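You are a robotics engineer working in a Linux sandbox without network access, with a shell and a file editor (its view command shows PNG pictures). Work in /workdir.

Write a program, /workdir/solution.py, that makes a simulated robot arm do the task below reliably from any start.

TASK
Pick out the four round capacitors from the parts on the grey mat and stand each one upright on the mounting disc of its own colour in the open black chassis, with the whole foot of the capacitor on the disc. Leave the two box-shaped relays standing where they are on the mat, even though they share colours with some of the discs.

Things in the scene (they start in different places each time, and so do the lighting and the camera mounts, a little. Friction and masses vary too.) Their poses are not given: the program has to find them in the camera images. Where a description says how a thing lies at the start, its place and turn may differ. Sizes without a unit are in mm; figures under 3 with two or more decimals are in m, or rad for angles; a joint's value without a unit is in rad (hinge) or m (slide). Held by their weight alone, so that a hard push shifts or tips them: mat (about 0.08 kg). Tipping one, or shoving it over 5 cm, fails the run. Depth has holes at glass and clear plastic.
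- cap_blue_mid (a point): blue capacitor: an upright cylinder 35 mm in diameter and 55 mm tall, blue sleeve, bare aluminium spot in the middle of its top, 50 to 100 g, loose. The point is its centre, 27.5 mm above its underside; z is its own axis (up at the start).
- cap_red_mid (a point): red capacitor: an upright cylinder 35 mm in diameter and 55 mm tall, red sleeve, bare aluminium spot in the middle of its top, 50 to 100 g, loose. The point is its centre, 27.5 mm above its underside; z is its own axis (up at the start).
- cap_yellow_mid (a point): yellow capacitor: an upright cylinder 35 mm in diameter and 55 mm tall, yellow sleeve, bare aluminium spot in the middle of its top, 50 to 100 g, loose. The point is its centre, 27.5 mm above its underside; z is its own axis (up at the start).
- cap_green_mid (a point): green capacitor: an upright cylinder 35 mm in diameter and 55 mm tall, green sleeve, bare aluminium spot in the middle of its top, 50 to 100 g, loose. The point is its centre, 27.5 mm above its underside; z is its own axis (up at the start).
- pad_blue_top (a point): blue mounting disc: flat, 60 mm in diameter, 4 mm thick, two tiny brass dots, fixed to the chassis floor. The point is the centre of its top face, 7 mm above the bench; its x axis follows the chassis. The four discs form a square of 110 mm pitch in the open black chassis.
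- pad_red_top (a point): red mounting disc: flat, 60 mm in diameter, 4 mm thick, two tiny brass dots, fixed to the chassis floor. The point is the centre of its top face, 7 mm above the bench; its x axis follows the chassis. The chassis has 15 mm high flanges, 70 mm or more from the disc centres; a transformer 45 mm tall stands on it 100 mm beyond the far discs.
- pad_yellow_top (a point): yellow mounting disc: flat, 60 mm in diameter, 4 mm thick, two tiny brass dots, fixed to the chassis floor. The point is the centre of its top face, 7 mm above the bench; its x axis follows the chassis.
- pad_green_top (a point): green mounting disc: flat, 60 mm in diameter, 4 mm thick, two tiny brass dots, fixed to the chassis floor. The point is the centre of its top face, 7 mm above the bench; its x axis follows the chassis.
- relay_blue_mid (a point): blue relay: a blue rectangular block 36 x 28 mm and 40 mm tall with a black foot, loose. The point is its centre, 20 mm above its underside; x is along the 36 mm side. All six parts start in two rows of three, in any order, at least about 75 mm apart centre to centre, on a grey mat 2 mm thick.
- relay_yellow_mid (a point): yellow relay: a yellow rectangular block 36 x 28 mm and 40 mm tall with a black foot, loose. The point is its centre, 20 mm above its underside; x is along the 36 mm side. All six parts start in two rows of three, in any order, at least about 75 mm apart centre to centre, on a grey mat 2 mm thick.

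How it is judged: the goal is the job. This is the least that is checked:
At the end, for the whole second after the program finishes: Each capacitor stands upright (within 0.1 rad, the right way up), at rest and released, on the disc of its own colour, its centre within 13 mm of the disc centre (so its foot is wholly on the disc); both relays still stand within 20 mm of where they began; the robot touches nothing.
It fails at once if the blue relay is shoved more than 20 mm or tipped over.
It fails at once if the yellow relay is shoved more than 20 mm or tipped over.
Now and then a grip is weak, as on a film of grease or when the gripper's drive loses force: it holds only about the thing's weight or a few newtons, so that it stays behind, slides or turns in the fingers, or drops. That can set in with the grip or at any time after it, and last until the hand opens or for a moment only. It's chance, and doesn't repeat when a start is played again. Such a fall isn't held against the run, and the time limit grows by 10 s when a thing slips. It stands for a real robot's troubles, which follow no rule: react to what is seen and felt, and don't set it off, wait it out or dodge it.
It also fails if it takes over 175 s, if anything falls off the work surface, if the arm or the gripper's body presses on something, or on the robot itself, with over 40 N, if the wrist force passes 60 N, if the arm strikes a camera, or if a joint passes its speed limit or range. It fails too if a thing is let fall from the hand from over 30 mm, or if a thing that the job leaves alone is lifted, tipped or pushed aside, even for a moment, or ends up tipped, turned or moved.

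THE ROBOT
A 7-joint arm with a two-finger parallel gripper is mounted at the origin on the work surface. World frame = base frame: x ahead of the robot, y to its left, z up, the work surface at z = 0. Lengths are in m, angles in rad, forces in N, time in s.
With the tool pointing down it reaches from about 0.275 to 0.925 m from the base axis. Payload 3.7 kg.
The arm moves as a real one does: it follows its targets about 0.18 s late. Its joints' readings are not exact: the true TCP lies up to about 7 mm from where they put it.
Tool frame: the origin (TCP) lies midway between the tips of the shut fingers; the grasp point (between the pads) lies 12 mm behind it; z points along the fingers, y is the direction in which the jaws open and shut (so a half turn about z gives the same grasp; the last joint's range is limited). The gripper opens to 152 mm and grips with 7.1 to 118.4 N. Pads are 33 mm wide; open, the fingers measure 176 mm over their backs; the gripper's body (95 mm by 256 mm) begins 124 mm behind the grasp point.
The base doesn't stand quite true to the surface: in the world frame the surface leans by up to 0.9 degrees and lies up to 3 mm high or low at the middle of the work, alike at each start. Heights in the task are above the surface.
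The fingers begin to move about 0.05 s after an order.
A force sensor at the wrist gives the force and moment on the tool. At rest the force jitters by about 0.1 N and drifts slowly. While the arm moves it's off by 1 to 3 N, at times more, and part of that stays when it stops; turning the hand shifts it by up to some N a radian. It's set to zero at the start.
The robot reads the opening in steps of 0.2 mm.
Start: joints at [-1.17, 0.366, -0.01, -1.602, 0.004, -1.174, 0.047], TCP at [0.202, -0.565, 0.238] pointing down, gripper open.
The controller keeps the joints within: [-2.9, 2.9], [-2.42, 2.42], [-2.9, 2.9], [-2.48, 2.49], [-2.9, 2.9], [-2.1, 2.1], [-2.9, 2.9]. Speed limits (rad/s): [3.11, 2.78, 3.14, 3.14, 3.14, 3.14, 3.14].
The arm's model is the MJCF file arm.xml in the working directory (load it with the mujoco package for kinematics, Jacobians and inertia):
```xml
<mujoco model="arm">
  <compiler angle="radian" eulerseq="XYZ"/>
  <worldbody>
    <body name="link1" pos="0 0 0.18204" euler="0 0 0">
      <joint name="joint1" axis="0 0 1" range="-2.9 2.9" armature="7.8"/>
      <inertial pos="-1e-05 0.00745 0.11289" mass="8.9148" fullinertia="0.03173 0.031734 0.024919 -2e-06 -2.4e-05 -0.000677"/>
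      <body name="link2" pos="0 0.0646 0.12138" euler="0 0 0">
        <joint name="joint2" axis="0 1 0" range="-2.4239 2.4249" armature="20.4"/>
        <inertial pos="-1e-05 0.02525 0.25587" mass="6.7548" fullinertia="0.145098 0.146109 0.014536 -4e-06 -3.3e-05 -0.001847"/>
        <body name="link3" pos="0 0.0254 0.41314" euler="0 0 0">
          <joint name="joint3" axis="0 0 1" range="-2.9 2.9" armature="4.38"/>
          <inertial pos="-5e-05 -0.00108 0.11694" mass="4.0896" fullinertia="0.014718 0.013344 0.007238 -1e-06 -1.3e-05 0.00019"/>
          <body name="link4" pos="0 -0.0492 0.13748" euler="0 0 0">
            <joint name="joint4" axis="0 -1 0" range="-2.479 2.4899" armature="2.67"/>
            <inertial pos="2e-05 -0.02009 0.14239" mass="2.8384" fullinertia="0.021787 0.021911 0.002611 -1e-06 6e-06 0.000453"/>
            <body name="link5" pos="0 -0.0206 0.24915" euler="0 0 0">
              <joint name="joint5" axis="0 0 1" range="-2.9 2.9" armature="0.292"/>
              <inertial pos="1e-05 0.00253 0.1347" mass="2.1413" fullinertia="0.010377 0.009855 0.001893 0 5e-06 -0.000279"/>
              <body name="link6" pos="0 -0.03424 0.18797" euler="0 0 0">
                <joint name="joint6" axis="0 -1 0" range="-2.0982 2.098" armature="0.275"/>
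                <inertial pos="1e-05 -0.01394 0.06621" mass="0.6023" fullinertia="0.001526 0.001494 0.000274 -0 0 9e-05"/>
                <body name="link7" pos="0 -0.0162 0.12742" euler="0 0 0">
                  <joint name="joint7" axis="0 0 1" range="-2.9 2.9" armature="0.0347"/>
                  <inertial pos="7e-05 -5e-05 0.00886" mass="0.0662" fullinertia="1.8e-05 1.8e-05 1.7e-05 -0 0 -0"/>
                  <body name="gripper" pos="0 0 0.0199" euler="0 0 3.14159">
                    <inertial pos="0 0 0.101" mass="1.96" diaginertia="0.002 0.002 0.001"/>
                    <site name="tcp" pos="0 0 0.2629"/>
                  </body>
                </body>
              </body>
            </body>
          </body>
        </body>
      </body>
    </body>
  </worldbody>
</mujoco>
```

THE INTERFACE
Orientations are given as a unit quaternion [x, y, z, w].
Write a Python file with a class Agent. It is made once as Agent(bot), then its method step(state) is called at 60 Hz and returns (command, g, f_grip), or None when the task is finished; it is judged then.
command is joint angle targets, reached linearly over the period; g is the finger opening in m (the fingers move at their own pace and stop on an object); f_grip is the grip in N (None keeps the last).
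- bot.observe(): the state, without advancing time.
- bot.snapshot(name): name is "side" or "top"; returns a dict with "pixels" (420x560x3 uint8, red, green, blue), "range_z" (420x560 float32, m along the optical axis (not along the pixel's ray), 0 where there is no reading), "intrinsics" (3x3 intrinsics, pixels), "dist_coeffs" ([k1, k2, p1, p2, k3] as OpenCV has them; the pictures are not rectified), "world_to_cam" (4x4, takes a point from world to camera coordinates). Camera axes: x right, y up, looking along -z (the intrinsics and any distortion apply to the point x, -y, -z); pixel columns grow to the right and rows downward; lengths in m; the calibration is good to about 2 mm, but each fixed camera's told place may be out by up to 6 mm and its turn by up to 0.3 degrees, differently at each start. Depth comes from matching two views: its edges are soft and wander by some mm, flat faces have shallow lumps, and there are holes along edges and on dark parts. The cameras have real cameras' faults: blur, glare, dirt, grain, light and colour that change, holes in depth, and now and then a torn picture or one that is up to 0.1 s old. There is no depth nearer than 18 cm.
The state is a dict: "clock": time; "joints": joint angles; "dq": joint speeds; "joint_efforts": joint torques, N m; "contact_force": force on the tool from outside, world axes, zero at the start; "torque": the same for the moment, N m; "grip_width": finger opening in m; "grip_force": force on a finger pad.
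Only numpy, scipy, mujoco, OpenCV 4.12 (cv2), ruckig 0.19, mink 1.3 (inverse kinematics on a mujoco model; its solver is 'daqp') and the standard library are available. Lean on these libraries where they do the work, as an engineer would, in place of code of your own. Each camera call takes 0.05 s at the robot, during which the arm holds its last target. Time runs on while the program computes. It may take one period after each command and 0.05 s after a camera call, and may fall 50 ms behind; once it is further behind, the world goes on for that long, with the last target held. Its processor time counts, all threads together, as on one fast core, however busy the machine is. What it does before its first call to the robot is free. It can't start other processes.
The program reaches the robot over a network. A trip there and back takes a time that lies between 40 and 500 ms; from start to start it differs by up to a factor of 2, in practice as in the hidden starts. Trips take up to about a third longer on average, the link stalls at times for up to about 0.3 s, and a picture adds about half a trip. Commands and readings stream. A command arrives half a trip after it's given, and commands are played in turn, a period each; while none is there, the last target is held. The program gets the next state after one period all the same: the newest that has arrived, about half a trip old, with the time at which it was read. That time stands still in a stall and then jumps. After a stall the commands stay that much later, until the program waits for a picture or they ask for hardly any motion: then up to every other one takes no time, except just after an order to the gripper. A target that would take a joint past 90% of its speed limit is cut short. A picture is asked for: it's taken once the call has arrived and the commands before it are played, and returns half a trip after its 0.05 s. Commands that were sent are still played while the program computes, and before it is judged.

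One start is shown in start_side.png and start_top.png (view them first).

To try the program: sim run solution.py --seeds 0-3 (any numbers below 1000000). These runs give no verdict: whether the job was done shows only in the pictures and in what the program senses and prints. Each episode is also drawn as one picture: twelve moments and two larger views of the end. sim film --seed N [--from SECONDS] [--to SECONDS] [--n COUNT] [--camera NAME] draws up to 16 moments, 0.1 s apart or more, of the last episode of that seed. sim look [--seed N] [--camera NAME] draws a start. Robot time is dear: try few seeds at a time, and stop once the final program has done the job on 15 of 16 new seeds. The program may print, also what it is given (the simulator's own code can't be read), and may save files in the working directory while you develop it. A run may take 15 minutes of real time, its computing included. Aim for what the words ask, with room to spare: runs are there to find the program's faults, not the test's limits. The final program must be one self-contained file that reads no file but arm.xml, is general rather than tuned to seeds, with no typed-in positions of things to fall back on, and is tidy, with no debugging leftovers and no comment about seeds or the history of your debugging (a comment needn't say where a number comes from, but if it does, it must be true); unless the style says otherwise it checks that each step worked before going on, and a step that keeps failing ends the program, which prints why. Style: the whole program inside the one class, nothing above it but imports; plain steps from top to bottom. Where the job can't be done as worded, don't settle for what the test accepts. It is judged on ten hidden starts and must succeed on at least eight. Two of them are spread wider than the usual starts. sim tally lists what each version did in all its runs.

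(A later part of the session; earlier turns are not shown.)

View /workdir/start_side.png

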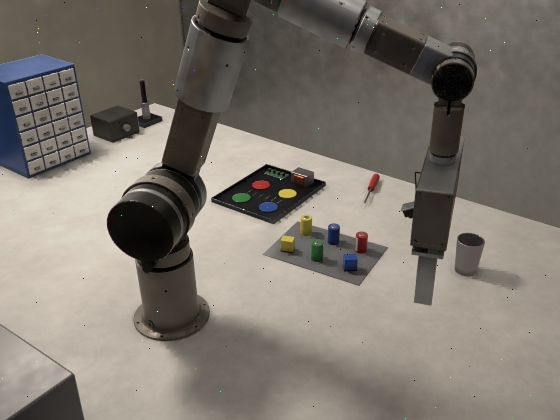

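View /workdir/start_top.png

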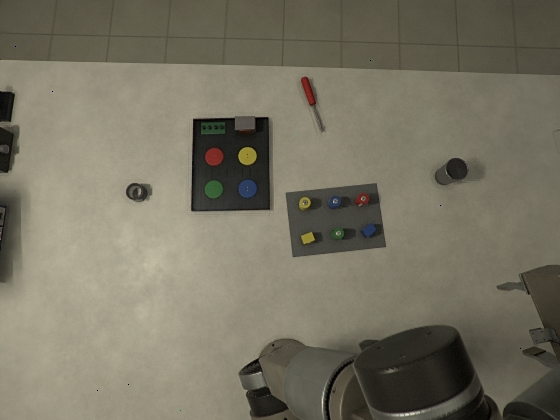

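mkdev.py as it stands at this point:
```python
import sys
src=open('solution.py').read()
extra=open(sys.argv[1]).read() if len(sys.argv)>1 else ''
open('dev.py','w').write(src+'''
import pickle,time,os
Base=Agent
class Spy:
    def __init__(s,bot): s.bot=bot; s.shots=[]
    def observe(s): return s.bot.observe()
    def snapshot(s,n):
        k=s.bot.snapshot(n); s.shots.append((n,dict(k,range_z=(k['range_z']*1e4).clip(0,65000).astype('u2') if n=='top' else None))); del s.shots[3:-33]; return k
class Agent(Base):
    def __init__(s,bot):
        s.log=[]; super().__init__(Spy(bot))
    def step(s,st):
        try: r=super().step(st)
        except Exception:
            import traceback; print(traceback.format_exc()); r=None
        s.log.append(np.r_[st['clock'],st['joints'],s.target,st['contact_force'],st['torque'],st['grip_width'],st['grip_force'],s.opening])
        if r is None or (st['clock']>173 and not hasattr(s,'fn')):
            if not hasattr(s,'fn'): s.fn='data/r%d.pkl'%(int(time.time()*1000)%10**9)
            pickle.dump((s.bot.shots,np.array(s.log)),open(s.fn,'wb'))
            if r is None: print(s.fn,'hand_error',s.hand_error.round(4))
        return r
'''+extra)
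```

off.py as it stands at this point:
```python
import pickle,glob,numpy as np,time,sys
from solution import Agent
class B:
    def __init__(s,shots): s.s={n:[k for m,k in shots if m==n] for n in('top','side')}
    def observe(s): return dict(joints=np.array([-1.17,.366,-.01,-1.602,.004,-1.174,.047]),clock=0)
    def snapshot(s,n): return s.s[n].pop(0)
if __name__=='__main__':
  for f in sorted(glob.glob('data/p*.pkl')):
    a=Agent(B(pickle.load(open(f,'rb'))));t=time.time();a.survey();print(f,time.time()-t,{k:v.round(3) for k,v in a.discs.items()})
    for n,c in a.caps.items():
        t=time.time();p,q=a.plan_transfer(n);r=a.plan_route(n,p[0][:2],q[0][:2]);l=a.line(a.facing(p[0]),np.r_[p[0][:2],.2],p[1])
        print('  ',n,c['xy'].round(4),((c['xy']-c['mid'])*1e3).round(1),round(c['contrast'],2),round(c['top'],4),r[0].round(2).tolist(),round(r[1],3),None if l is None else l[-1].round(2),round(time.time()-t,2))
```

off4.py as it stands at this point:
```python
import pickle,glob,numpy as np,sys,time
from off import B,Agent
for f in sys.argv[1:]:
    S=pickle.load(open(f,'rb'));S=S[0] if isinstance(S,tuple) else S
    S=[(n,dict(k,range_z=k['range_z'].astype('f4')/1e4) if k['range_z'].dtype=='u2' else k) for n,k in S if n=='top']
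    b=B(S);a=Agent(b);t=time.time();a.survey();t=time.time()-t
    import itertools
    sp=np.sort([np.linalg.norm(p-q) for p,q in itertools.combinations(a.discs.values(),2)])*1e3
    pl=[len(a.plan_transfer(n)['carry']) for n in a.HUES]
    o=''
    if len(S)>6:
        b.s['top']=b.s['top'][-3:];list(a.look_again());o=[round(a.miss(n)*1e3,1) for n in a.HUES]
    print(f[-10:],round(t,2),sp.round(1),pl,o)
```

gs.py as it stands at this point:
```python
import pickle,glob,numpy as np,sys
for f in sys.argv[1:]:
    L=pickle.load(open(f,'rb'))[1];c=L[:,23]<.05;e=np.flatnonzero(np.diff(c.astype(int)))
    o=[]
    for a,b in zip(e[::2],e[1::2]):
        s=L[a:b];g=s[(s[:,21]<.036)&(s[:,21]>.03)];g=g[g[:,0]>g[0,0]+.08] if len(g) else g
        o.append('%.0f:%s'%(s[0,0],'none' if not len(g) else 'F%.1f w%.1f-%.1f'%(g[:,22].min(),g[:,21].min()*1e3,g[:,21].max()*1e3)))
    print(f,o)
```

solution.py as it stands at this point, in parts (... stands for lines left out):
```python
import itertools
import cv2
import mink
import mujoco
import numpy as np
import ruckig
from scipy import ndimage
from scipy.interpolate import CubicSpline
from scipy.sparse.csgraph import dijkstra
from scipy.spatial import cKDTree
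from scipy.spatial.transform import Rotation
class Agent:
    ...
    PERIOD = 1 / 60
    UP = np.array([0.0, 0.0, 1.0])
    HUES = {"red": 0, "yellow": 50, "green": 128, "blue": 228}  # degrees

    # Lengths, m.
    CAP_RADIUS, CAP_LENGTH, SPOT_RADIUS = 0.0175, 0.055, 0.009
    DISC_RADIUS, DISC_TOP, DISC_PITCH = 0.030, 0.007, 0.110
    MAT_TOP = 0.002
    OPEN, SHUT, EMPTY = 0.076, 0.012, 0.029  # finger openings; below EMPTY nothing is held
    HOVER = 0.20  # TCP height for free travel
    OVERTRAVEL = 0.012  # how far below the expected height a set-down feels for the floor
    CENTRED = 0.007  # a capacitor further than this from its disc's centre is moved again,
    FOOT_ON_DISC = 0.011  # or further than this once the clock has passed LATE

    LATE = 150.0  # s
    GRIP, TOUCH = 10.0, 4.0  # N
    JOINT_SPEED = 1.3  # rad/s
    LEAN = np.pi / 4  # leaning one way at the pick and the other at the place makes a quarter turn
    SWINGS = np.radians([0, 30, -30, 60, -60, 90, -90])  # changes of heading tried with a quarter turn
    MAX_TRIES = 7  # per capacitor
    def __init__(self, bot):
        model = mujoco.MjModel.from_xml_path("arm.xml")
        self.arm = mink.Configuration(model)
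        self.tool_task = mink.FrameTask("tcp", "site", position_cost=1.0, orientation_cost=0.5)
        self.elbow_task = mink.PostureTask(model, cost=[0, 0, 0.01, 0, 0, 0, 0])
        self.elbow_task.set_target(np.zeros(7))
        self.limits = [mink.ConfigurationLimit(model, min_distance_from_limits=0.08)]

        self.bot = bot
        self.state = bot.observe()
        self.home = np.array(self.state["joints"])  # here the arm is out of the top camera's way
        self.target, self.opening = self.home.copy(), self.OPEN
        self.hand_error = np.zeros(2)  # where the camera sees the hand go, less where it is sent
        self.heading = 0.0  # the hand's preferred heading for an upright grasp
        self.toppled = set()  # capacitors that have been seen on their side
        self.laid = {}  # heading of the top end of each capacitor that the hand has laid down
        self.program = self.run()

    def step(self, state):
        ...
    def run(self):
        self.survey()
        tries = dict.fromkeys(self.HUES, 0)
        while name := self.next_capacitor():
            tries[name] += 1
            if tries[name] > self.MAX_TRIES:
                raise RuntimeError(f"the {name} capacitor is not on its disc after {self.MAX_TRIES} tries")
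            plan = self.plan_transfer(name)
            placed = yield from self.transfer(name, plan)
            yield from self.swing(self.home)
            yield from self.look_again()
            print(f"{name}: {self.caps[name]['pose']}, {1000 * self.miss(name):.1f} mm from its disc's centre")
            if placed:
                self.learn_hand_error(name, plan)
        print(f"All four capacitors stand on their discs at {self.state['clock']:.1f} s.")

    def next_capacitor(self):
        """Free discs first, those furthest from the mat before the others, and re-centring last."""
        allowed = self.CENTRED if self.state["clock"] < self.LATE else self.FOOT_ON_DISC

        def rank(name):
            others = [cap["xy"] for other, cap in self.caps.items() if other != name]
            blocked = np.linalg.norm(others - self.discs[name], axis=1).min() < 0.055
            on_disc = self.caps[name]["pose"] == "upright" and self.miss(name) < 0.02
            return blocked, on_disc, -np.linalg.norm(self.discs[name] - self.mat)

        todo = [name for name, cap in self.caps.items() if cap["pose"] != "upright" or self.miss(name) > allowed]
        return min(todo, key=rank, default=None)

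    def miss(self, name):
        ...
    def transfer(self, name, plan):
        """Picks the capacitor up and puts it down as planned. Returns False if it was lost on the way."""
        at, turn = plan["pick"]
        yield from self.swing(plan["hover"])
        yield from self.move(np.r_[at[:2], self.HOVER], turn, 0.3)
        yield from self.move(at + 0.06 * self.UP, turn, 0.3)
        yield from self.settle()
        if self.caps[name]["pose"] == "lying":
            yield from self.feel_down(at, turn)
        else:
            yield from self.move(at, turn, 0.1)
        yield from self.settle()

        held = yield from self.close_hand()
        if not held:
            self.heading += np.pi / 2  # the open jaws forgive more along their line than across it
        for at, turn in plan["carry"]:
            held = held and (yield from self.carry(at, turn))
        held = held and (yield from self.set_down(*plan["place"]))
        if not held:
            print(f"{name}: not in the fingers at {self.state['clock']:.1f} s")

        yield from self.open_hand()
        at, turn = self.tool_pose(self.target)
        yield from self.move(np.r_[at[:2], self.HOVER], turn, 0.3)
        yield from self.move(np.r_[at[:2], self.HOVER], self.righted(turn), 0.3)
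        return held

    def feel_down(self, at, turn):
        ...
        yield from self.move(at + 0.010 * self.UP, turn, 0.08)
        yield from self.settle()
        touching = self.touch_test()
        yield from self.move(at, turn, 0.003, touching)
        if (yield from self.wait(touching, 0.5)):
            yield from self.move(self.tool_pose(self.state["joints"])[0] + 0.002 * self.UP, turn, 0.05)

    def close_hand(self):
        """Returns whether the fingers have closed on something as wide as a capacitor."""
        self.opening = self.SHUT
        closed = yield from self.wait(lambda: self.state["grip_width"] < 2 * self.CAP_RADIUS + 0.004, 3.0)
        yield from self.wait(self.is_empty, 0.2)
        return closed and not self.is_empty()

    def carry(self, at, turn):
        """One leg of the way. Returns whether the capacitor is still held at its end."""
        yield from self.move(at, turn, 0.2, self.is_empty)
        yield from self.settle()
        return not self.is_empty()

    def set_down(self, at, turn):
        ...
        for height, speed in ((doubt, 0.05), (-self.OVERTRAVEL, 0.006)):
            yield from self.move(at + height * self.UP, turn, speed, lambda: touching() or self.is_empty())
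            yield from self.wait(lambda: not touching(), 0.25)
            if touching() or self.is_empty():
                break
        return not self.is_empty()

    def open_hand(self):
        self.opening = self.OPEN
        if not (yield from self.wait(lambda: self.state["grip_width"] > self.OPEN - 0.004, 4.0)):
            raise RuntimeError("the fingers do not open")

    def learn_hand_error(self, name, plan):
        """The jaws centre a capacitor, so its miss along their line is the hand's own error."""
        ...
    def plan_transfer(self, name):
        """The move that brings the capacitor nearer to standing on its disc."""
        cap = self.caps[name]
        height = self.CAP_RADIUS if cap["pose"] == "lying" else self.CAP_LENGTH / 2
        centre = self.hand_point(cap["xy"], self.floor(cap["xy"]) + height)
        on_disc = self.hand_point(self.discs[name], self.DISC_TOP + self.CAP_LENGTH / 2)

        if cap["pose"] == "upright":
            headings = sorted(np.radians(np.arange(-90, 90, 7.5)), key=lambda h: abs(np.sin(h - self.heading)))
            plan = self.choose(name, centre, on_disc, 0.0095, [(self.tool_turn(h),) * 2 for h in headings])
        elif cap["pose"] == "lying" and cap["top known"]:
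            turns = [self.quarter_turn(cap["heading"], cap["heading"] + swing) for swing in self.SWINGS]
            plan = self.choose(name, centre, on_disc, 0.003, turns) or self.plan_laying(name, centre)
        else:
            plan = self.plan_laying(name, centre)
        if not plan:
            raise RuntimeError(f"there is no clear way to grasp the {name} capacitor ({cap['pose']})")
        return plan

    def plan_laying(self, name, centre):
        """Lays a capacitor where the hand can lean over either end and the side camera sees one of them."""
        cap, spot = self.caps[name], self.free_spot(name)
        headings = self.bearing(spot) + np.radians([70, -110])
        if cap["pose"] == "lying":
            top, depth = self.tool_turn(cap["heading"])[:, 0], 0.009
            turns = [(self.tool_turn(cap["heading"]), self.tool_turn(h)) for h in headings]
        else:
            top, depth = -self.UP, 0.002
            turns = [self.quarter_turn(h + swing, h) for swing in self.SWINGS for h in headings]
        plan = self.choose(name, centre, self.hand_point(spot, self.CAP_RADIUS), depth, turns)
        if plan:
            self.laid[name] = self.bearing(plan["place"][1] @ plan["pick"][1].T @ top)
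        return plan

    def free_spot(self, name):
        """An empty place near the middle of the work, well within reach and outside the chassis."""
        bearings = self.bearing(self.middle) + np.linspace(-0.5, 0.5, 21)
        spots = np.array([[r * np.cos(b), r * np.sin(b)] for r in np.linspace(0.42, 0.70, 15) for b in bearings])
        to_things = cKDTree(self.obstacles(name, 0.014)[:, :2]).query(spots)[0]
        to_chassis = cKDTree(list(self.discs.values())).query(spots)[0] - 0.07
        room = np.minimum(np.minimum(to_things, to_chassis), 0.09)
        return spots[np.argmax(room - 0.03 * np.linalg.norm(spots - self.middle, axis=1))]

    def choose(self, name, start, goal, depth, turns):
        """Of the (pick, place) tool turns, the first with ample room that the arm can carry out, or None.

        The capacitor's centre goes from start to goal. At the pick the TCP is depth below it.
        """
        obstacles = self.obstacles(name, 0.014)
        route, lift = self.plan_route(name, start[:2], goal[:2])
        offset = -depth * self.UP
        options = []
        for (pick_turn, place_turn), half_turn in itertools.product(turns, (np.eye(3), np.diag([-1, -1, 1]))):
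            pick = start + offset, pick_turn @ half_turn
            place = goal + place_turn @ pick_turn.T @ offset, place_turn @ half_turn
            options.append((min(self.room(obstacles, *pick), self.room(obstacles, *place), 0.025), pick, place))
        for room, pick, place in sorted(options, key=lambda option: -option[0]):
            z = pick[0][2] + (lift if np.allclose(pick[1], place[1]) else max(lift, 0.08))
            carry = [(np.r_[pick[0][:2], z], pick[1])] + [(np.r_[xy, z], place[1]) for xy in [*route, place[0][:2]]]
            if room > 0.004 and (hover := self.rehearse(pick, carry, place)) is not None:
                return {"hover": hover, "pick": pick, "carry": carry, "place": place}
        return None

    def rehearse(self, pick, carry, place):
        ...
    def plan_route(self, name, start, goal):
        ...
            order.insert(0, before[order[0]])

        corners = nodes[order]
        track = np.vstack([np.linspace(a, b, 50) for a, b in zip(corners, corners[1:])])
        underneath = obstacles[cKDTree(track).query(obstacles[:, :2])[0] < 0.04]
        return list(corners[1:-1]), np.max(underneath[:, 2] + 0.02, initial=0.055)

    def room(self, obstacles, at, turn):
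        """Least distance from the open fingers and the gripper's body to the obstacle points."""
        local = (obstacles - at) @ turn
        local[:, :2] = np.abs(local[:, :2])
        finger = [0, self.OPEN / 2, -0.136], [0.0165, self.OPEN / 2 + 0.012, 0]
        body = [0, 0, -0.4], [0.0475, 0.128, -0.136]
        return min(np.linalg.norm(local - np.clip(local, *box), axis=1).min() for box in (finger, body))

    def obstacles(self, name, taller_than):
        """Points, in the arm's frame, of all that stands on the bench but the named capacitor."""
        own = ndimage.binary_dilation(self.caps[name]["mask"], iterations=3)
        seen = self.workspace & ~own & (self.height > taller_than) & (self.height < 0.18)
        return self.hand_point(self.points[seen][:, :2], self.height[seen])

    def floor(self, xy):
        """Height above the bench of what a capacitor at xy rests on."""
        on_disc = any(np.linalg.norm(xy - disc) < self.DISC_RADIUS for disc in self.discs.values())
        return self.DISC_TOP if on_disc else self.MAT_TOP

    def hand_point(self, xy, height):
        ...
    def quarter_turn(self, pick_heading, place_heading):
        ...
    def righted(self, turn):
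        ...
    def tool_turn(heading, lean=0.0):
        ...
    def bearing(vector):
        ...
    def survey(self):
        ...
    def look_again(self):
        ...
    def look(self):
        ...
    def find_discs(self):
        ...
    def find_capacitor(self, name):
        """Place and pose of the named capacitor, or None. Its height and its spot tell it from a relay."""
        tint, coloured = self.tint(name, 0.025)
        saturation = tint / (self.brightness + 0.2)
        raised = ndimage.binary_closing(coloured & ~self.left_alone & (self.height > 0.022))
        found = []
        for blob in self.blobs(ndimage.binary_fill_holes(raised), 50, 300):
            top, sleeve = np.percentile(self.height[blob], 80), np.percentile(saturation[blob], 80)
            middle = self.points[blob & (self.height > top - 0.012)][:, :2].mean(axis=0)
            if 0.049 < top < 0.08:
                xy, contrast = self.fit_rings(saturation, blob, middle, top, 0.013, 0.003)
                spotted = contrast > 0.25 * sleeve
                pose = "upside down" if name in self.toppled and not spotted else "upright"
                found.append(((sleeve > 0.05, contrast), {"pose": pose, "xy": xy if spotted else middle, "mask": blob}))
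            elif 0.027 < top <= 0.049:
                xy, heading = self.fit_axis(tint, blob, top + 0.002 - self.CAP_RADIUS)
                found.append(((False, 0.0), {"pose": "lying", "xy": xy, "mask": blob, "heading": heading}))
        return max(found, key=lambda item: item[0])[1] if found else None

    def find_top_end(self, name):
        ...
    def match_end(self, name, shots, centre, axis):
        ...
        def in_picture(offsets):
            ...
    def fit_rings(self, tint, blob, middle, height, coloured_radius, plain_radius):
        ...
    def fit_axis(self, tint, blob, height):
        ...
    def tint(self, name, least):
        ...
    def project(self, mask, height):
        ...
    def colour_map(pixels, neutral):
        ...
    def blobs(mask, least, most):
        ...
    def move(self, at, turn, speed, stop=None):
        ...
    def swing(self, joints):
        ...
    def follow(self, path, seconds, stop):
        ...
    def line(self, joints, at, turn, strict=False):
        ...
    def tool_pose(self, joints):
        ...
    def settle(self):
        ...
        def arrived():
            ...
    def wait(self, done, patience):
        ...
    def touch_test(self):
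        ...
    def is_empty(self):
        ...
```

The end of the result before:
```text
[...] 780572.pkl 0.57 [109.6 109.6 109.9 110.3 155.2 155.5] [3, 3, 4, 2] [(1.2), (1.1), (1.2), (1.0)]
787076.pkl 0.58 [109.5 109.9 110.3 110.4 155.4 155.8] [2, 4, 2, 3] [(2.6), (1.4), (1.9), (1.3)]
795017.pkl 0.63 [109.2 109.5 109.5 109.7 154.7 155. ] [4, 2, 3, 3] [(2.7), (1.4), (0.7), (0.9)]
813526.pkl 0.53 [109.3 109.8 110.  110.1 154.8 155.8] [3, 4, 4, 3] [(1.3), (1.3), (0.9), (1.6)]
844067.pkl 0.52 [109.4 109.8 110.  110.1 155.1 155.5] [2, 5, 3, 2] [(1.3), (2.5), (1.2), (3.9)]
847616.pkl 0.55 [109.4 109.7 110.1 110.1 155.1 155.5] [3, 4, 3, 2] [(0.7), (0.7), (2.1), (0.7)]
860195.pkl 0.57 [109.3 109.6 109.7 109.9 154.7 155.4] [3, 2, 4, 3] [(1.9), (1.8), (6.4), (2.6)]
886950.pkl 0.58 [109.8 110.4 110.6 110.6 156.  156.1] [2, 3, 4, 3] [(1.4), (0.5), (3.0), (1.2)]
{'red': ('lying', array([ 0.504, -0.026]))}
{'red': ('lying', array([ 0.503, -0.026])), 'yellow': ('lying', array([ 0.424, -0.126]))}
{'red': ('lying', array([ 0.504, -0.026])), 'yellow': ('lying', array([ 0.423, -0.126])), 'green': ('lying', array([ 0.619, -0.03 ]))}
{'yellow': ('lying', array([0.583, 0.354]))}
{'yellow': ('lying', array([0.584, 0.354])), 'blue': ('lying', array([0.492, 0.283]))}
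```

```bash
cd /workdir; python - <<'E'
s=open('solution.py').read()
s=s.replace('''                found.append(((sleeve > 0.05, contrast), {"pose": pose, "xy": xy if spotted else middle, "mask": blob}))
''','''                cap, merit = {"pose": pose, "xy": xy if spotted else middle}, 1 + contrast
''').replace('''                found.append(((False, 0.0), {"pose": "lying", "xy": xy, "mask": blob, "heading": heading}))
''','''                cap, merit = {"pose": "lying", "xy": xy, "heading": heading}, min(sleeve, 0.5)
            else:
                continue
            found.append(((sleeve > 0.05, merit), {**cap, "mask": blob}))
''')
open('solution.py','w').write(s)
E
cat > x3.py <<'E'
    drops=0; until=-1
    def carry(s,at,turn):
        g=Base.carry(s,at,turn)
        while True:
            try: next(g)
            except StopIteration as e: return e.value
            p=s.tool_pose(s.target)[0][:2]; c=np.mean(list(s.discs.values()),0)
            v=sorted(s.discs.values(),key=lambda d:np.linalg.norm(d-s.discs['red']));u=(v[1]-v[0])/.11;w=(v[2]-v[0])/.11
            r=max(abs((p-c)@u),abs((p-c)@w))
            moving=np.linalg.norm(p-getattr(s,'pp',p))>.002; s.pp=p
            if moving and s.drops<2 and s.state['clock']>s.until+25*(s.drops>0) and (r<.2 if s.drops==0 else r<.135) and not s.toppled:
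                s.drops+=1; s.until=s.state['clock']+.3; print('DROP',p.round(3),round(s.state['clock'],1))
            s.opening=.04 if s.state['clock']<s.until else s.SHUT
            yield
    def set_down(s,*a):
        s.opening=s.SHUT
        return (yield from Base.set_down(s,*a))
E
rm data/r21[34][0-7]*; python mkdev.py x3.py; sim run dev.py --seeds 20-23
```

```text
seed 20: ran (144.12 s, 2.78 s of it while the program computed)
  peaks (forces smoothed over 0.04 s; joint_speed as a share of its limit): {'wrist_N': 22.24, 'joint_speed': 0.42}
  printed:
    blue: not in the fingers at 8.3 s
    blue: upright, 597.1 mm from its disc's centre
    DROP [ 0.638 -0.039] 23.7
    blue: not in the fingers at 25.2 s
    blue: upright, 264.5 mm from its disc's centre
    blue: upright, 6.1 mm from its disc's centre
    DROP [ 0.515 -0.107] 55.4
    yellow: not in the fingers at 56.9 s
    yellow: lying, 220.5 mm from its disc's centre
    yellow: upright, 8.4 mm from its disc's centre
    green: upright, 0.1 mm from its disc's centre
    red: upright, 1.2 mm from its disc's centre
    yellow: upright, 0.7 mm from its disc's centre
    All four capacitors stand on their discs at 141.3 s.
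    data/r215261673.pkl hand_error [ 0.     -0.0051]
seed 21: ran (114.74 s, 2.29 s of it while the program computed)
  peaks (forces smoothed over 0.04 s; joint_speed as a share of its limit): {'wrist_N': 20.67, 'joint_speed': 0.42}
  printed:
    DROP [0.439 0.119] 10.4
    red: not in the fingers at 11.7 s
    red: lying, 243.3 mm from its disc's centre
    red: upright, 19.2 mm from its disc's centre
    green: upright, 4.4 mm from its disc's centre
    blue: upright, 3.4 mm from its disc's centre
    yellow: upright, 1.0 mm from its disc's centre
    red: upright, 0.9 mm from its disc's centre
    All four capacitors stand on their discs at 112.1 s.
    data/r215221817.pkl hand_error [-0.0001  0.0067]
seed 22: ran (56.09 s, 1.44 s of it while the program computed)
  peaks (forces smoothed over 0.04 s; joint_speed as a share of its limit): {'wrist_N': 21.33, 'joint_speed': 0.42}
  printed:
    DROP [0.662 0.103] 12.8
    green: not in the fingers at 14.3 s
    green: upright, 357.5 mm from its disc's centre
    green: upright, 2.6 mm from its disc's centre
    DROP [0.412 0.021] 45.5
    red: not in the fingers at 47.1 s
    red: lying, 270.4 mm from its disc's centre
    Stopped at 51.6 s: there is no clear way to grasp the red capacitor (lying)
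    data/r215171619.pkl hand_error [ 0.     -0.0026]
seed 23: ran (137.11 s, 2.67 s of it while the program computed)
  peaks (forces smoothed over 0.04 s; joint_speed as a share of its limit): {'wrist_N': 26.34, 'joint_speed': 0.42}
  printed:
    DROP [ 0.641 -0.066] 11.5
    blue: not in the fingers at 12.7 s
    blue: lying, 304.3 mm from its disc's centre
    blue: lying, 322.1 mm from its disc's centre
    blue: upright, 9.1 mm from its disc's centre
    red: upright, 6.3 mm from its disc's centre
    green: upright, 3.4 mm from its disc's centre
    yellow: upright, 1.0 mm from its disc's centre
    blue: upright, 0.7 mm from its disc's centre
    All four capacitors stand on their discs at 134.6 s.
    data/r215246317.pkl hand_error [ 0.0056 -0.0034]
seed 20 drawn, picture: /workdir/pics/film_28_20.png
seed 21 drawn, picture: /workdir/pics/film_28_21.png
seed 22 drawn, picture: /workdir/pics/film_28_22.png
seed 23 drawn, picture: /workdir/pics/film_28_23.png
4 run
```

View /workdir/pics/film_28_22.png

```bash
cd /workdir; cat > off5.py <<'E'
import pickle,numpy as np,sys,cv2
from off import B,Agent
S=pickle.load(open('data/r215171619.pkl','rb'))[0]
S=[(n,dict(k,range_z=k['range_z'].astype('f4')/1e4) if n=='top' else k) for n,k in S]
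b=B(S);a=Agent(b);a.survey();b.s['top']=b.s['top'][-6:];list(a.look_again())
c=a.caps['red'];print({k:v for k,v in c.items() if k!='mask'},a.discs,a.free_spot('red'))
r=a.room;h=a.rehearse
def room(*x): v=r(*x);print(round(v,4),end=' ');return v
def reh(*x): v=h(*x);print('reh',v is not None);return v
a.room=room;a.rehearse=reh
try: print(a.plan_transfer('red'))
except RuntimeError as e: print(e)
E
python off5.py
```

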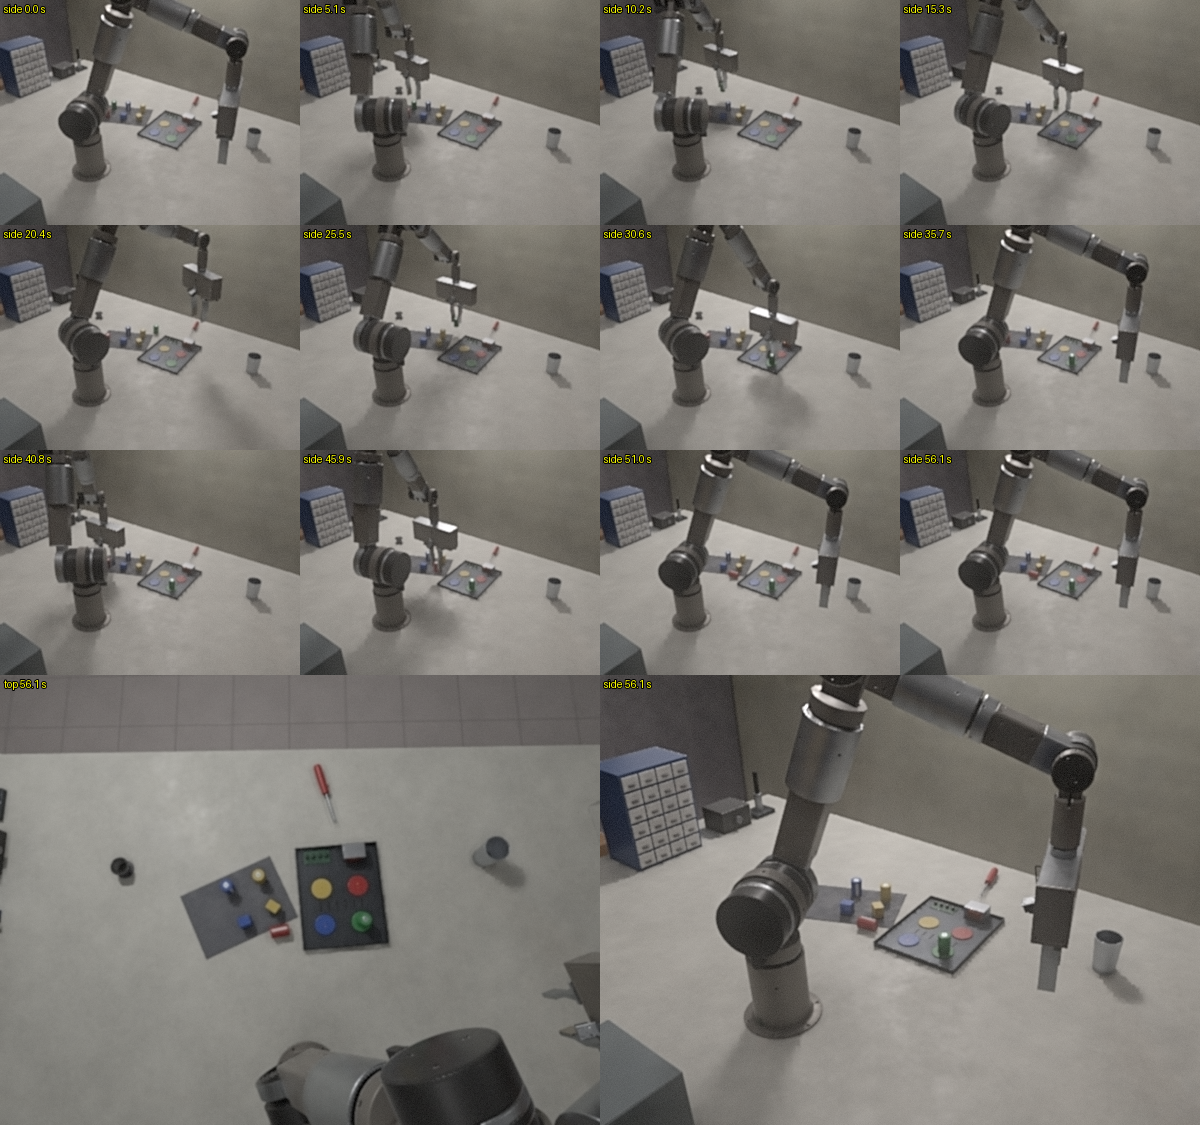

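```text
{'pose': 'lying', 'xy': array([0.4075048 , 0.07782473]), 'heading': np.float64(1.67781465886184), 'top known': True} {'red': array([ 0.54034176, -0.15767877]), 'yellow': array([ 0.53199186, -0.0484223 ]), 'green': array([ 0.43183711, -0.16545363]), 'blue': array([ 0.4238908 , -0.05673186])} [0.65784007 0.0533521 ]
0.0 0.0229 0.0 0.0229 0.0 0.0175 0.0 0.0175 0.0 0.0262 0.0 0.0262 0.0 0.0234 0.0 0.0234 0.0 0.0259 0.0 0.0259 0.0 0.0401 0.0 0.0401 0.0 0.0363 0.0 0.0363 0.0 0.0521 0.0 0.0521 0.0 0.0521 0.0 0.0521 there is no clear way to grasp the red capacitor (lying)
```

```bash
cd /workdir; python - <<'E'
s=open('solution.py').read()
def R(a,b):
    global s
    assert s.count(a)==1,(s.count(a),a)
    s=s.replace(a,b)
R('''    OPEN, SHUT, EMPTY = 0.076, 0.012, 0.029  # finger openings; below EMPTY nothing is held
''','''    FLANGE_TOP, FLANGE_GAP = 0.015, 0.070
    SLACK = 0.041  # how much wider the fingers open than what they are to grip
    SHUT, EMPTY = 0.012, 0.029  # finger openings; below EMPTY nothing is held
''')
R("self.home.copy(), self.OPEN",'self.home.copy(), self.state["grip_width"]')
R('''        while name := self.next_capacitor():
            tries''','''        while todo := self.not_yet_mounted():
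            name, plan = self.next_transfer(todo)
            tries''')
R('''            plan = self.plan_transfer(name)
            placed''','''            placed''')
a=s.index("    def next_capacitor");b=s.index("    def miss(")
s=s[:a]+'''    def not_yet_mounted(self):
        """The capacitors still to move: those for the discs furthest from the mat first, re-centring last."""
        def rank(name):
            on_disc = self.caps[name]["pose"] == "upright" and self.miss(name) < 0.02
            return on_disc, -np.linalg.norm(self.discs[name] - self.mat)

        allowed = self.CENTRED if self.state["clock"] < self.LATE else self.FOOT_ON_DISC
        todo = [name for name, cap in self.caps.items() if cap["pose"] != "upright" or self.miss(name) > allowed]
        return sorted(todo, key=rank)

    def next_transfer(self, todo):
        """The first capacitor whose disc is free and which can be grasped, with the plan for it."""
        for name in todo:
            others = [cap["xy"] for other, cap in self.caps.items() if other != name]
            if np.linalg.norm(others - self.discs[name], axis=1).min() > 0.055 and (plan := self.plan_transfer(name)):
                return name, plan
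        raise RuntimeError(f"there is no clear way to move these capacitors: {', '.join(todo)}")

'''+s[b:]
R('''        at, turn = plan["pick"]
''','''        at, turn = plan["pick"]
        self.opening = plan["span"] + self.SLACK
''')
R("yield from self.close_hand()",'yield from self.close_hand(plan["span"])')
R("yield from self.open_hand()",'yield from self.open_hand(plan["span"] + self.SLACK)')
R('''def close_hand(self):
        """Returns whether the fingers have closed on something as wide as a capacitor."""''','''def close_hand(self, span):
        """Returns whether the fingers have closed on something about as wide as span."""''')
R('''< 2 * self.CAP_RADIUS + 0.004, 3.0)''','''< span + 0.004, 3.0)''')
R('''def open_hand(self):
        self.opening = self.OPEN''','''def open_hand(self, opening):
        self.opening = opening''')
R("> self.OPEN - 0.004","> opening - 0.004")
R("self.move(at, turn, 0.2, self.is_empty)","self.move(at, turn, 0.15, self.is_empty)")
R("standing on its disc.\"\"\"","standing on its disc, or None.\"\"\"")
a=s.index('''            plan = self.choose(name, centre, on_disc, 0.0095''');b=s.index("    def plan_laying")
s=s[:a]+'''            return self.choose(name, centre, on_disc, 0.0095, [(self.tool_turn(h),) * 2 for h in headings])
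        if cap["pose"] == "lying" and cap["top known"]:
            turns = [self.quarter_turn(cap["heading"], cap["heading"] + swing) for swing in self.SWINGS]
            return self.choose(name, centre, on_disc, 0.003, turns) or self.plan_laying(name, centre)
        return self.plan_laying(name, centre)

'''+s[b:]
a=s.index('''        if cap["pose"] == "lying":
            top, depth''');b=s.index("        if plan:\n            self.laid")
s=s[:a]+'''        goal = self.hand_point(spot, self.CAP_RADIUS)
        if cap["pose"] == "lying":
            top = self.tool_turn(cap["heading"])[:, 0]
            by_sides = [(self.tool_turn(cap["heading"]), self.tool_turn(h)) for h in headings]
            by_ends = [(self.tool_turn(cap["heading"] + np.pi / 2), self.tool_turn(h + np.pi / 2)) for h in headings]
            plan = self.choose(name, centre, goal, 0.009, by_sides)
            plan = plan or self.choose(name, centre, goal, 0.004, by_ends, span=self.CAP_LENGTH)
        else:
            top = -self.UP
            turns = [self.quarter_turn(h + swing, h) for swing in self.SWINGS for h in headings]
            plan = self.choose(name, centre, goal, 0.002, turns)
'''+s[b:]
R("goal, depth, turns):","goal, depth, turns, span=2 * CAP_RADIUS):")
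R("At the pick the TCP is depth below it.","At the pick the TCP is depth below it,\n        and the fingers close on a width of span.")
R("        obstacles = self.obstacles(name, 0.014)\n        route","        obstacles = np.vstack([self.obstacles(name, 0.014), self.flanges()])\n        route")
R('''            options.append((min(self.room(obstacles, *pick), self.room(obstacles, *place), 0.025), pick, place))
''','''            room = min(self.room(obstacles, *pose, span + self.SLACK) for pose in (pick, place))
            options.append((min(room, 0.02), pick, place))
''')
R("room > 0.004 and","room > 0.005 and")
R('''"place": place}''','''"place": place, "span": span}''')
R("obstacles, at, turn):","obstacles, at, turn, opening):")
R("[0, self.OPEN / 2, -0.136], [0.0165, self.OPEN / 2 + 0.012, 0]","[0, opening / 2, -0.136], [0.0165, opening / 2 + 0.012, 0]")
R("query(spots)[0] - 0.07\n","query(spots)[0] - self.FLANGE_GAP\n")
R('''    def floor(''','''    def flanges(self):
        """Points along the near and side flanges, which are too thin for the depth camera."""
        discs = np.array(list(self.discs.values()))
        sides = [a - b for a, b in itertools.permutations(discs, 2) if np.linalg.norm(a - b) < 1.2 * self.DISC_PITCH]
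        ahead = max(sides, key=lambda side: side[0]) * (0.5 + self.FLANGE_GAP / self.DISC_PITCH)
        left = np.array([-ahead[1], ahead[0]])
        corners = discs.mean(axis=0) + [ahead + left, left - ahead, -left - ahead, ahead - left]
        return self.hand_point(np.linspace(corners[:-1], corners[1:], 60).reshape(-1, 2), self.FLANGE_TOP)

    def floor(''')
open('solution.py','w').write(s)
E
grep -n "OPEN" solution.py; sed -i "s/clock=0)/clock=0,grip_width=.152)/" off.py; python off5.py; python off4.py data/p*.pkl | cut -c1-90;  sed -i 's/(r<.2 if s.drops==0 else r<.135)/(r<.135 if s.drops==0 else r<.1)/' x3.py; python mkdev.py x3.py; sim run dev.py --seeds 22,24,25,26
```

```text
{'pose': 'lying', 'xy': array([0.4075048 , 0.07782473]), 'heading': np.float64(1.67781465886184), 'top known': True} {'red': array([ 0.54034176, -0.15767877]), 'yellow': array([ 0.53199186, -0.0484223 ]), 'green': array([ 0.43183711, -0.16545363]), 'blue': array([ 0.4238908 , -0.05673186])} [0.65784007 0.0533521 ]
0.0 0.0229 0.0 0.0229 0.0 0.0175 0.0 0.0175 0.0 0.0262 0.0 0.0262 0.0 0.0222 0.0 0.0222 0.0 0.0234 0.0 0.0234 0.0 0.021 0.0 0.021 0.0 0.0204 0.0 0.0204 0.0 0.0271 0.0 0.0271 0.0 0.0271 0.0 0.0271 0.0057 0.0355 0.0057 0.0355 0.0057 0.0355 0.0057 0.0355 reh False
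reh True
{'hover': array([ 2.61661363e-01,  8.99773659e-02,  5.96801584e-08, -2.06640964e+00,
       -6.43021962e-09, -9.85205650e-01,  1.54645747e-01]), 'pick': (array([0.4075048 , 0.07782473, 0.01666122]), array([[ 9.94279002e-01,  1.06814170e-01, -1.30809632e-17],
       [ 1.06814170e-01, -9.94279002e-01,  1.21764060e-16],
       [ 0.00000000e+00, -1.22464680e-16, -1.00000000e+00]])), 'carry': [(array([0.4075048 , 0.07782473, 0.09666122]), array([[ 9.94279002e-01,  1.06814170e-01, -1.30809632e-17],
       [ 1.06814170e-01, -9.94279002e-01,  1.21764060e-16],
       [ 0.00000000e+00, -1.22464680e-16, -1.00000000e+00]])), (array([ 0.4075048 , -0.0266479 ,  0.09666122]), array([[ 9.64265073e-01, -2.64939367e-01,  3.24457148e-17],
       [-2.64939367e-01, -9.64265073e-01,  1.18088414e-16],
       [ 3.08148791e-33, -1.22464680e-16, -1.00000000e+00]])), (array([0.65784007, 0.0533521 , 0.09666122]), array([[ 9.64265073e-01, -2.64939367e-01,  3.24457148e-17],
       [-2.64939367e-01, -9.64265073e-01,  1.18088414e-16],
       [ 3.08148791e-33, -1.22464680e-16, -1.00000000e+00]]))], 'place': (array([0.65784007, 0.0533521 , 0.01121643]), array([[ 9.64265073e-01, -2.64939367e-01,  3.24457148e-17],
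       [-2.64939367e-01, -9.64265073e-01,  1.18088414e-16],
       [ 3.08148791e-33, -1.22464680e-16, -1.00000000e+00]])), 'span': 0.055}
676649.pkl 0.57 [109.4 109.4 109.7 110.2 154.8 155.5] [2, 4, 3, 3] 
677191.pkl 0.54 [109.2 109.3 109.3 109.5 154.5 154.7] [2, 3, 4, 4] 
677248.pkl 0.48 [109.5 109.5 110.  111.  154.9 156.3] [2, 4, 3, 4] 
678838.pkl 0.55 [109.4 109.5 109.6 109.7 154.8 155.1] [3, 3, 5, 2] 
684503.pkl 0.57 [109.4 109.6 109.7 109.8 154.9 155.2] [3, 5, 3, 3] 
684773.pkl 0.51 [109.5 109.7 110.  110.1 155.3 155.3] [4, 2, 3, 4] 
seed 22: ran (153.39 s, 2.74 s of it while the program computed)
  peaks (forces smoothed over 0.04 s; joint_speed as a share of its limit): {'wrist_N': 21.35, 'joint_speed': 0.42}
  printed:
    DROP [0.606 0.038] 14.3
    green: not in the fingers at 15.7 s
    green: lying, 289.6 mm from its disc's centre
    green: lying, 295.0 mm from its disc's centre
    green: upright, 10.2 mm from its disc's centre
    red: upright, 3.9 mm from its disc's centre
    blue: upright, 0.9 mm from its disc's centre
    yellow: upright, 0.7 mm from its disc's centre
    green: upright, 1.1 mm from its disc's centre
    All four capacitors stand on their discs at 150.3 s.
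    data/r215446076.pkl hand_error [ 0.0009 -0.0027]
seed 24: ran (113.61 s, 2.23 s of it while the program computed)
  peaks (forces smoothed over 0.04 s; joint_speed as a share of its limit): {'wrist_N': 20.93, 'joint_speed': 0.42}
  printed:
    DROP [ 0.716 -0.002] 11.9
    green: not in the fingers at 13.1 s
    green: lying, 218.9 mm from its disc's centre
    green: upright, 3.3 mm from its disc's centre
    yellow: upright, 8.4 mm from its disc's centre
    blue: upright, 1.4 mm from its disc's centre
    red: upright, 0.6 mm from its disc's centre
    yellow: upright, 1.4 mm from its disc's centre
    All four capacitors stand on their discs at 111.0 s.
    data/r215430904.pkl hand_error [0.    0.009]
seed 25: ran (127.38 s, 2.3 s of it while the program computed)
  peaks (forces smoothed over 0.04 s; joint_speed as a share of its limit): {'wrist_N': 21.31, 'joint_speed': 0.42}
  printed:
    DROP [ 0.371 -0.036] 11.9
    blue: not in the fingers at 13.4 s
    blue: lying, 250.5 mm from its disc's centre
    blue: not in the fingers at 34.2 s
    blue: lying, 249.4 mm from its disc's centre
    blue: upright, 6.2 mm from its disc's centre
    green: upright, 2.0 mm from its disc's centre
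    yellow: upright, 0.2 mm from its disc's centre
    red: upright, 3.0 mm from its disc's centre
    All four capacitors stand on their discs at 124.3 s.
    data/r215428379.pkl hand_error [0.0003 0.0005]
seed 26: ran (125.82 s, 2.52 s of it while the program computed)
  peaks (forces smoothed over 0.04 s; joint_speed as a share of its limit): {'wrist_N': 20.39, 'joint_speed': 0.42}
  printed:
    DROP [0.46 0.09] 10.5
    green: not in the fingers at 11.8 s
    green: lying, 239.7 mm from its disc's centre
    green: upright, 10.2 mm from its disc's centre
    yellow: upright, 2.0 mm from its disc's centre
    red: upright, 3.9 mm from its disc's centre
    blue: not in the fingers at 89.9 s
    blue: upright, 218.3 mm from its disc's centre
    blue: upright, 1.7 mm from its disc's centre
    green: upright, 0.4 mm from its disc's centre
    All four capacitors stand on their discs at 123.3 s.
    data/r215434722.pkl hand_error [0.     0.0007]
seed 22 drawn, picture: /workdir/pics/film_32_22.png
seed 24 drawn, picture: /workdir/pics/film_32_24.png
seed 25 drawn, picture: /workdir/pics/film_32_25.png
seed 26 drawn, picture: /workdir/pics/film_32_26.png
4 run
```

```bash
cd /workdir; python gs.py data/r2154*; cat > off6.py <<'E'
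import pickle,numpy as np,sys
from off import B,Agent
from scipy import ndimage
for f in sys.argv[1:]:
    S=pickle.load(open(f,'rb'))[0]
    S=[(n,dict(k,range_z=k['range_z'].astype('f4')/1e4)) for n,k in S if n=='top']
    b=B(S);a=Agent(b);a.survey()
    def rel():
        o=[]
        for n in('blue','yellow'):
            t,c=a.tint(n,.05)
            for m in a.blobs(c&(a.height>.022),50,300):
                if .036<np.percentile(a.height[m],80)<.047: o.append(a.fit_axis(t,m,.03)); break
        return o
    a.left_alone[:]=0;r0=rel();b.s['top']=b.s['top'][-3:];a.look();r1=rel()
    print(f,[(round(np.linalg.norm(p[0]-q[0])*1e3,1),round(np.degrees(p[1]-q[1]))) for p,q in zip(r0,r1)])
E
python off6.py data/r2148* data/r215* | sed 's/np.float64//g'
cat > x4.py <<'E'
    def choose(s,name,start,goal,depth,turns,span=.035):
        if s.caps[name]['pose']=='lying' and not s.ended and span<.05: return None
        if span>.05: s.ended=True; print('END GRASP')
        return Base.choose(s,name,start,goal,depth,turns,span)
    ended=False
    def survey(s):
        Base.survey(s); s.caps['red']['pose']='upside down'
    def not_yet_mounted(s):
        return [n for n in Base.not_yet_mounted(s) if n=='red']
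E
python mkdev.py x4.py; sim run dev.py --seeds 27
```

```text
data/r215428379.pkl ['6:F0.0 w32.4-35.6', '32:F9.7 w30.8-34.5', '52:F10.0 w34.5-34.5', '75:F10.0 w34.7-34.7', '96:F10.0 w34.7-34.7', '113:F10.0 w34.7-34.7']
data/r215430904.pkl ['6:F0.0 w30.8-35.2', '29:F10.0 w34.3-34.3', '51:F10.0 w34.7-34.7', '67:F10.0 w34.7-34.7', '86:F10.0 w34.7-34.7', '102:F9.7 w34.7-34.7']
data/r215434722.pkl ['5:F0.0 w30.8-34.7', '28:F9.7 w33.8-35.0', '50:F10.0 w34.7-34.7', '69:F10.0 w34.7-34.7', '88:F0.0 w30.1-34.7', '98:F10.0 w34.7-34.7', '115:F10.0 w34.7-34.7']
data/r215446076.pkl ['7:F0.0 w30.8-35.6', '33:F9.9 w34.5-34.7', '61:F9.6 w35.0-35.0', '83:F10.0 w34.7-34.7', '104:F10.0 w34.7-34.7', '125:F10.0 w34.7-34.7', '142:F9.9 w34.7-34.7']
data/r214813526.pkl [((0.1), -1), ((0.4), -1)]
data/r214844067.pkl [((1.7), -5), ((0.6), 14)]
data/r214847616.pkl [((1.5), -7), ((0.9), -3)]
data/r214860195.pkl [((0.4), -10), ((0.3), 1)]
data/r214886950.pkl [((0.4), 2), ((0.4), 6)]
data/r215171619.pkl [((0.7), 0), ((0.7), 4)]
data/r215221817.pkl [((0.0), 0), ((0.3), -8)]
data/r215246317.pkl [((0.2), 0), ((0.7), 11)]
data/r215261673.pkl [((1.5), -176), ((0.7), 140)]
data/r215428379.pkl [((4.8), 163), ((1.1), 1)]
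data/r215430904.pkl [((0.8), -2), ((0.2), -7)]
data/r215434722.pkl [((0.3), -9), ((0.9), 38)]
data/r215446076.pkl [((0.4), -2), ((0.3), 4)]
seed 27: ran (100.8 s, 1.87 s of it while the program computed)
  peaks (forces smoothed over 0.04 s; joint_speed as a share of its limit): {'wrist_N': 22.56, 'joint_speed': 0.42}
  printed:
    red: lying, 299.8 mm from its disc's centre
    END GRASP
    red: lying, 289.4 mm from its disc's centre
    red: upright, 7.2 mm from its disc's centre
    red: upright, 4.6 mm from its disc's centre
    All four capacitors stand on their discs at 98.1 s.
    data/r215558362.pkl hand_error [ 0.     -0.0045]
seed 27 drawn, picture: /workdir/pics/film_33_27.png
1 run
```

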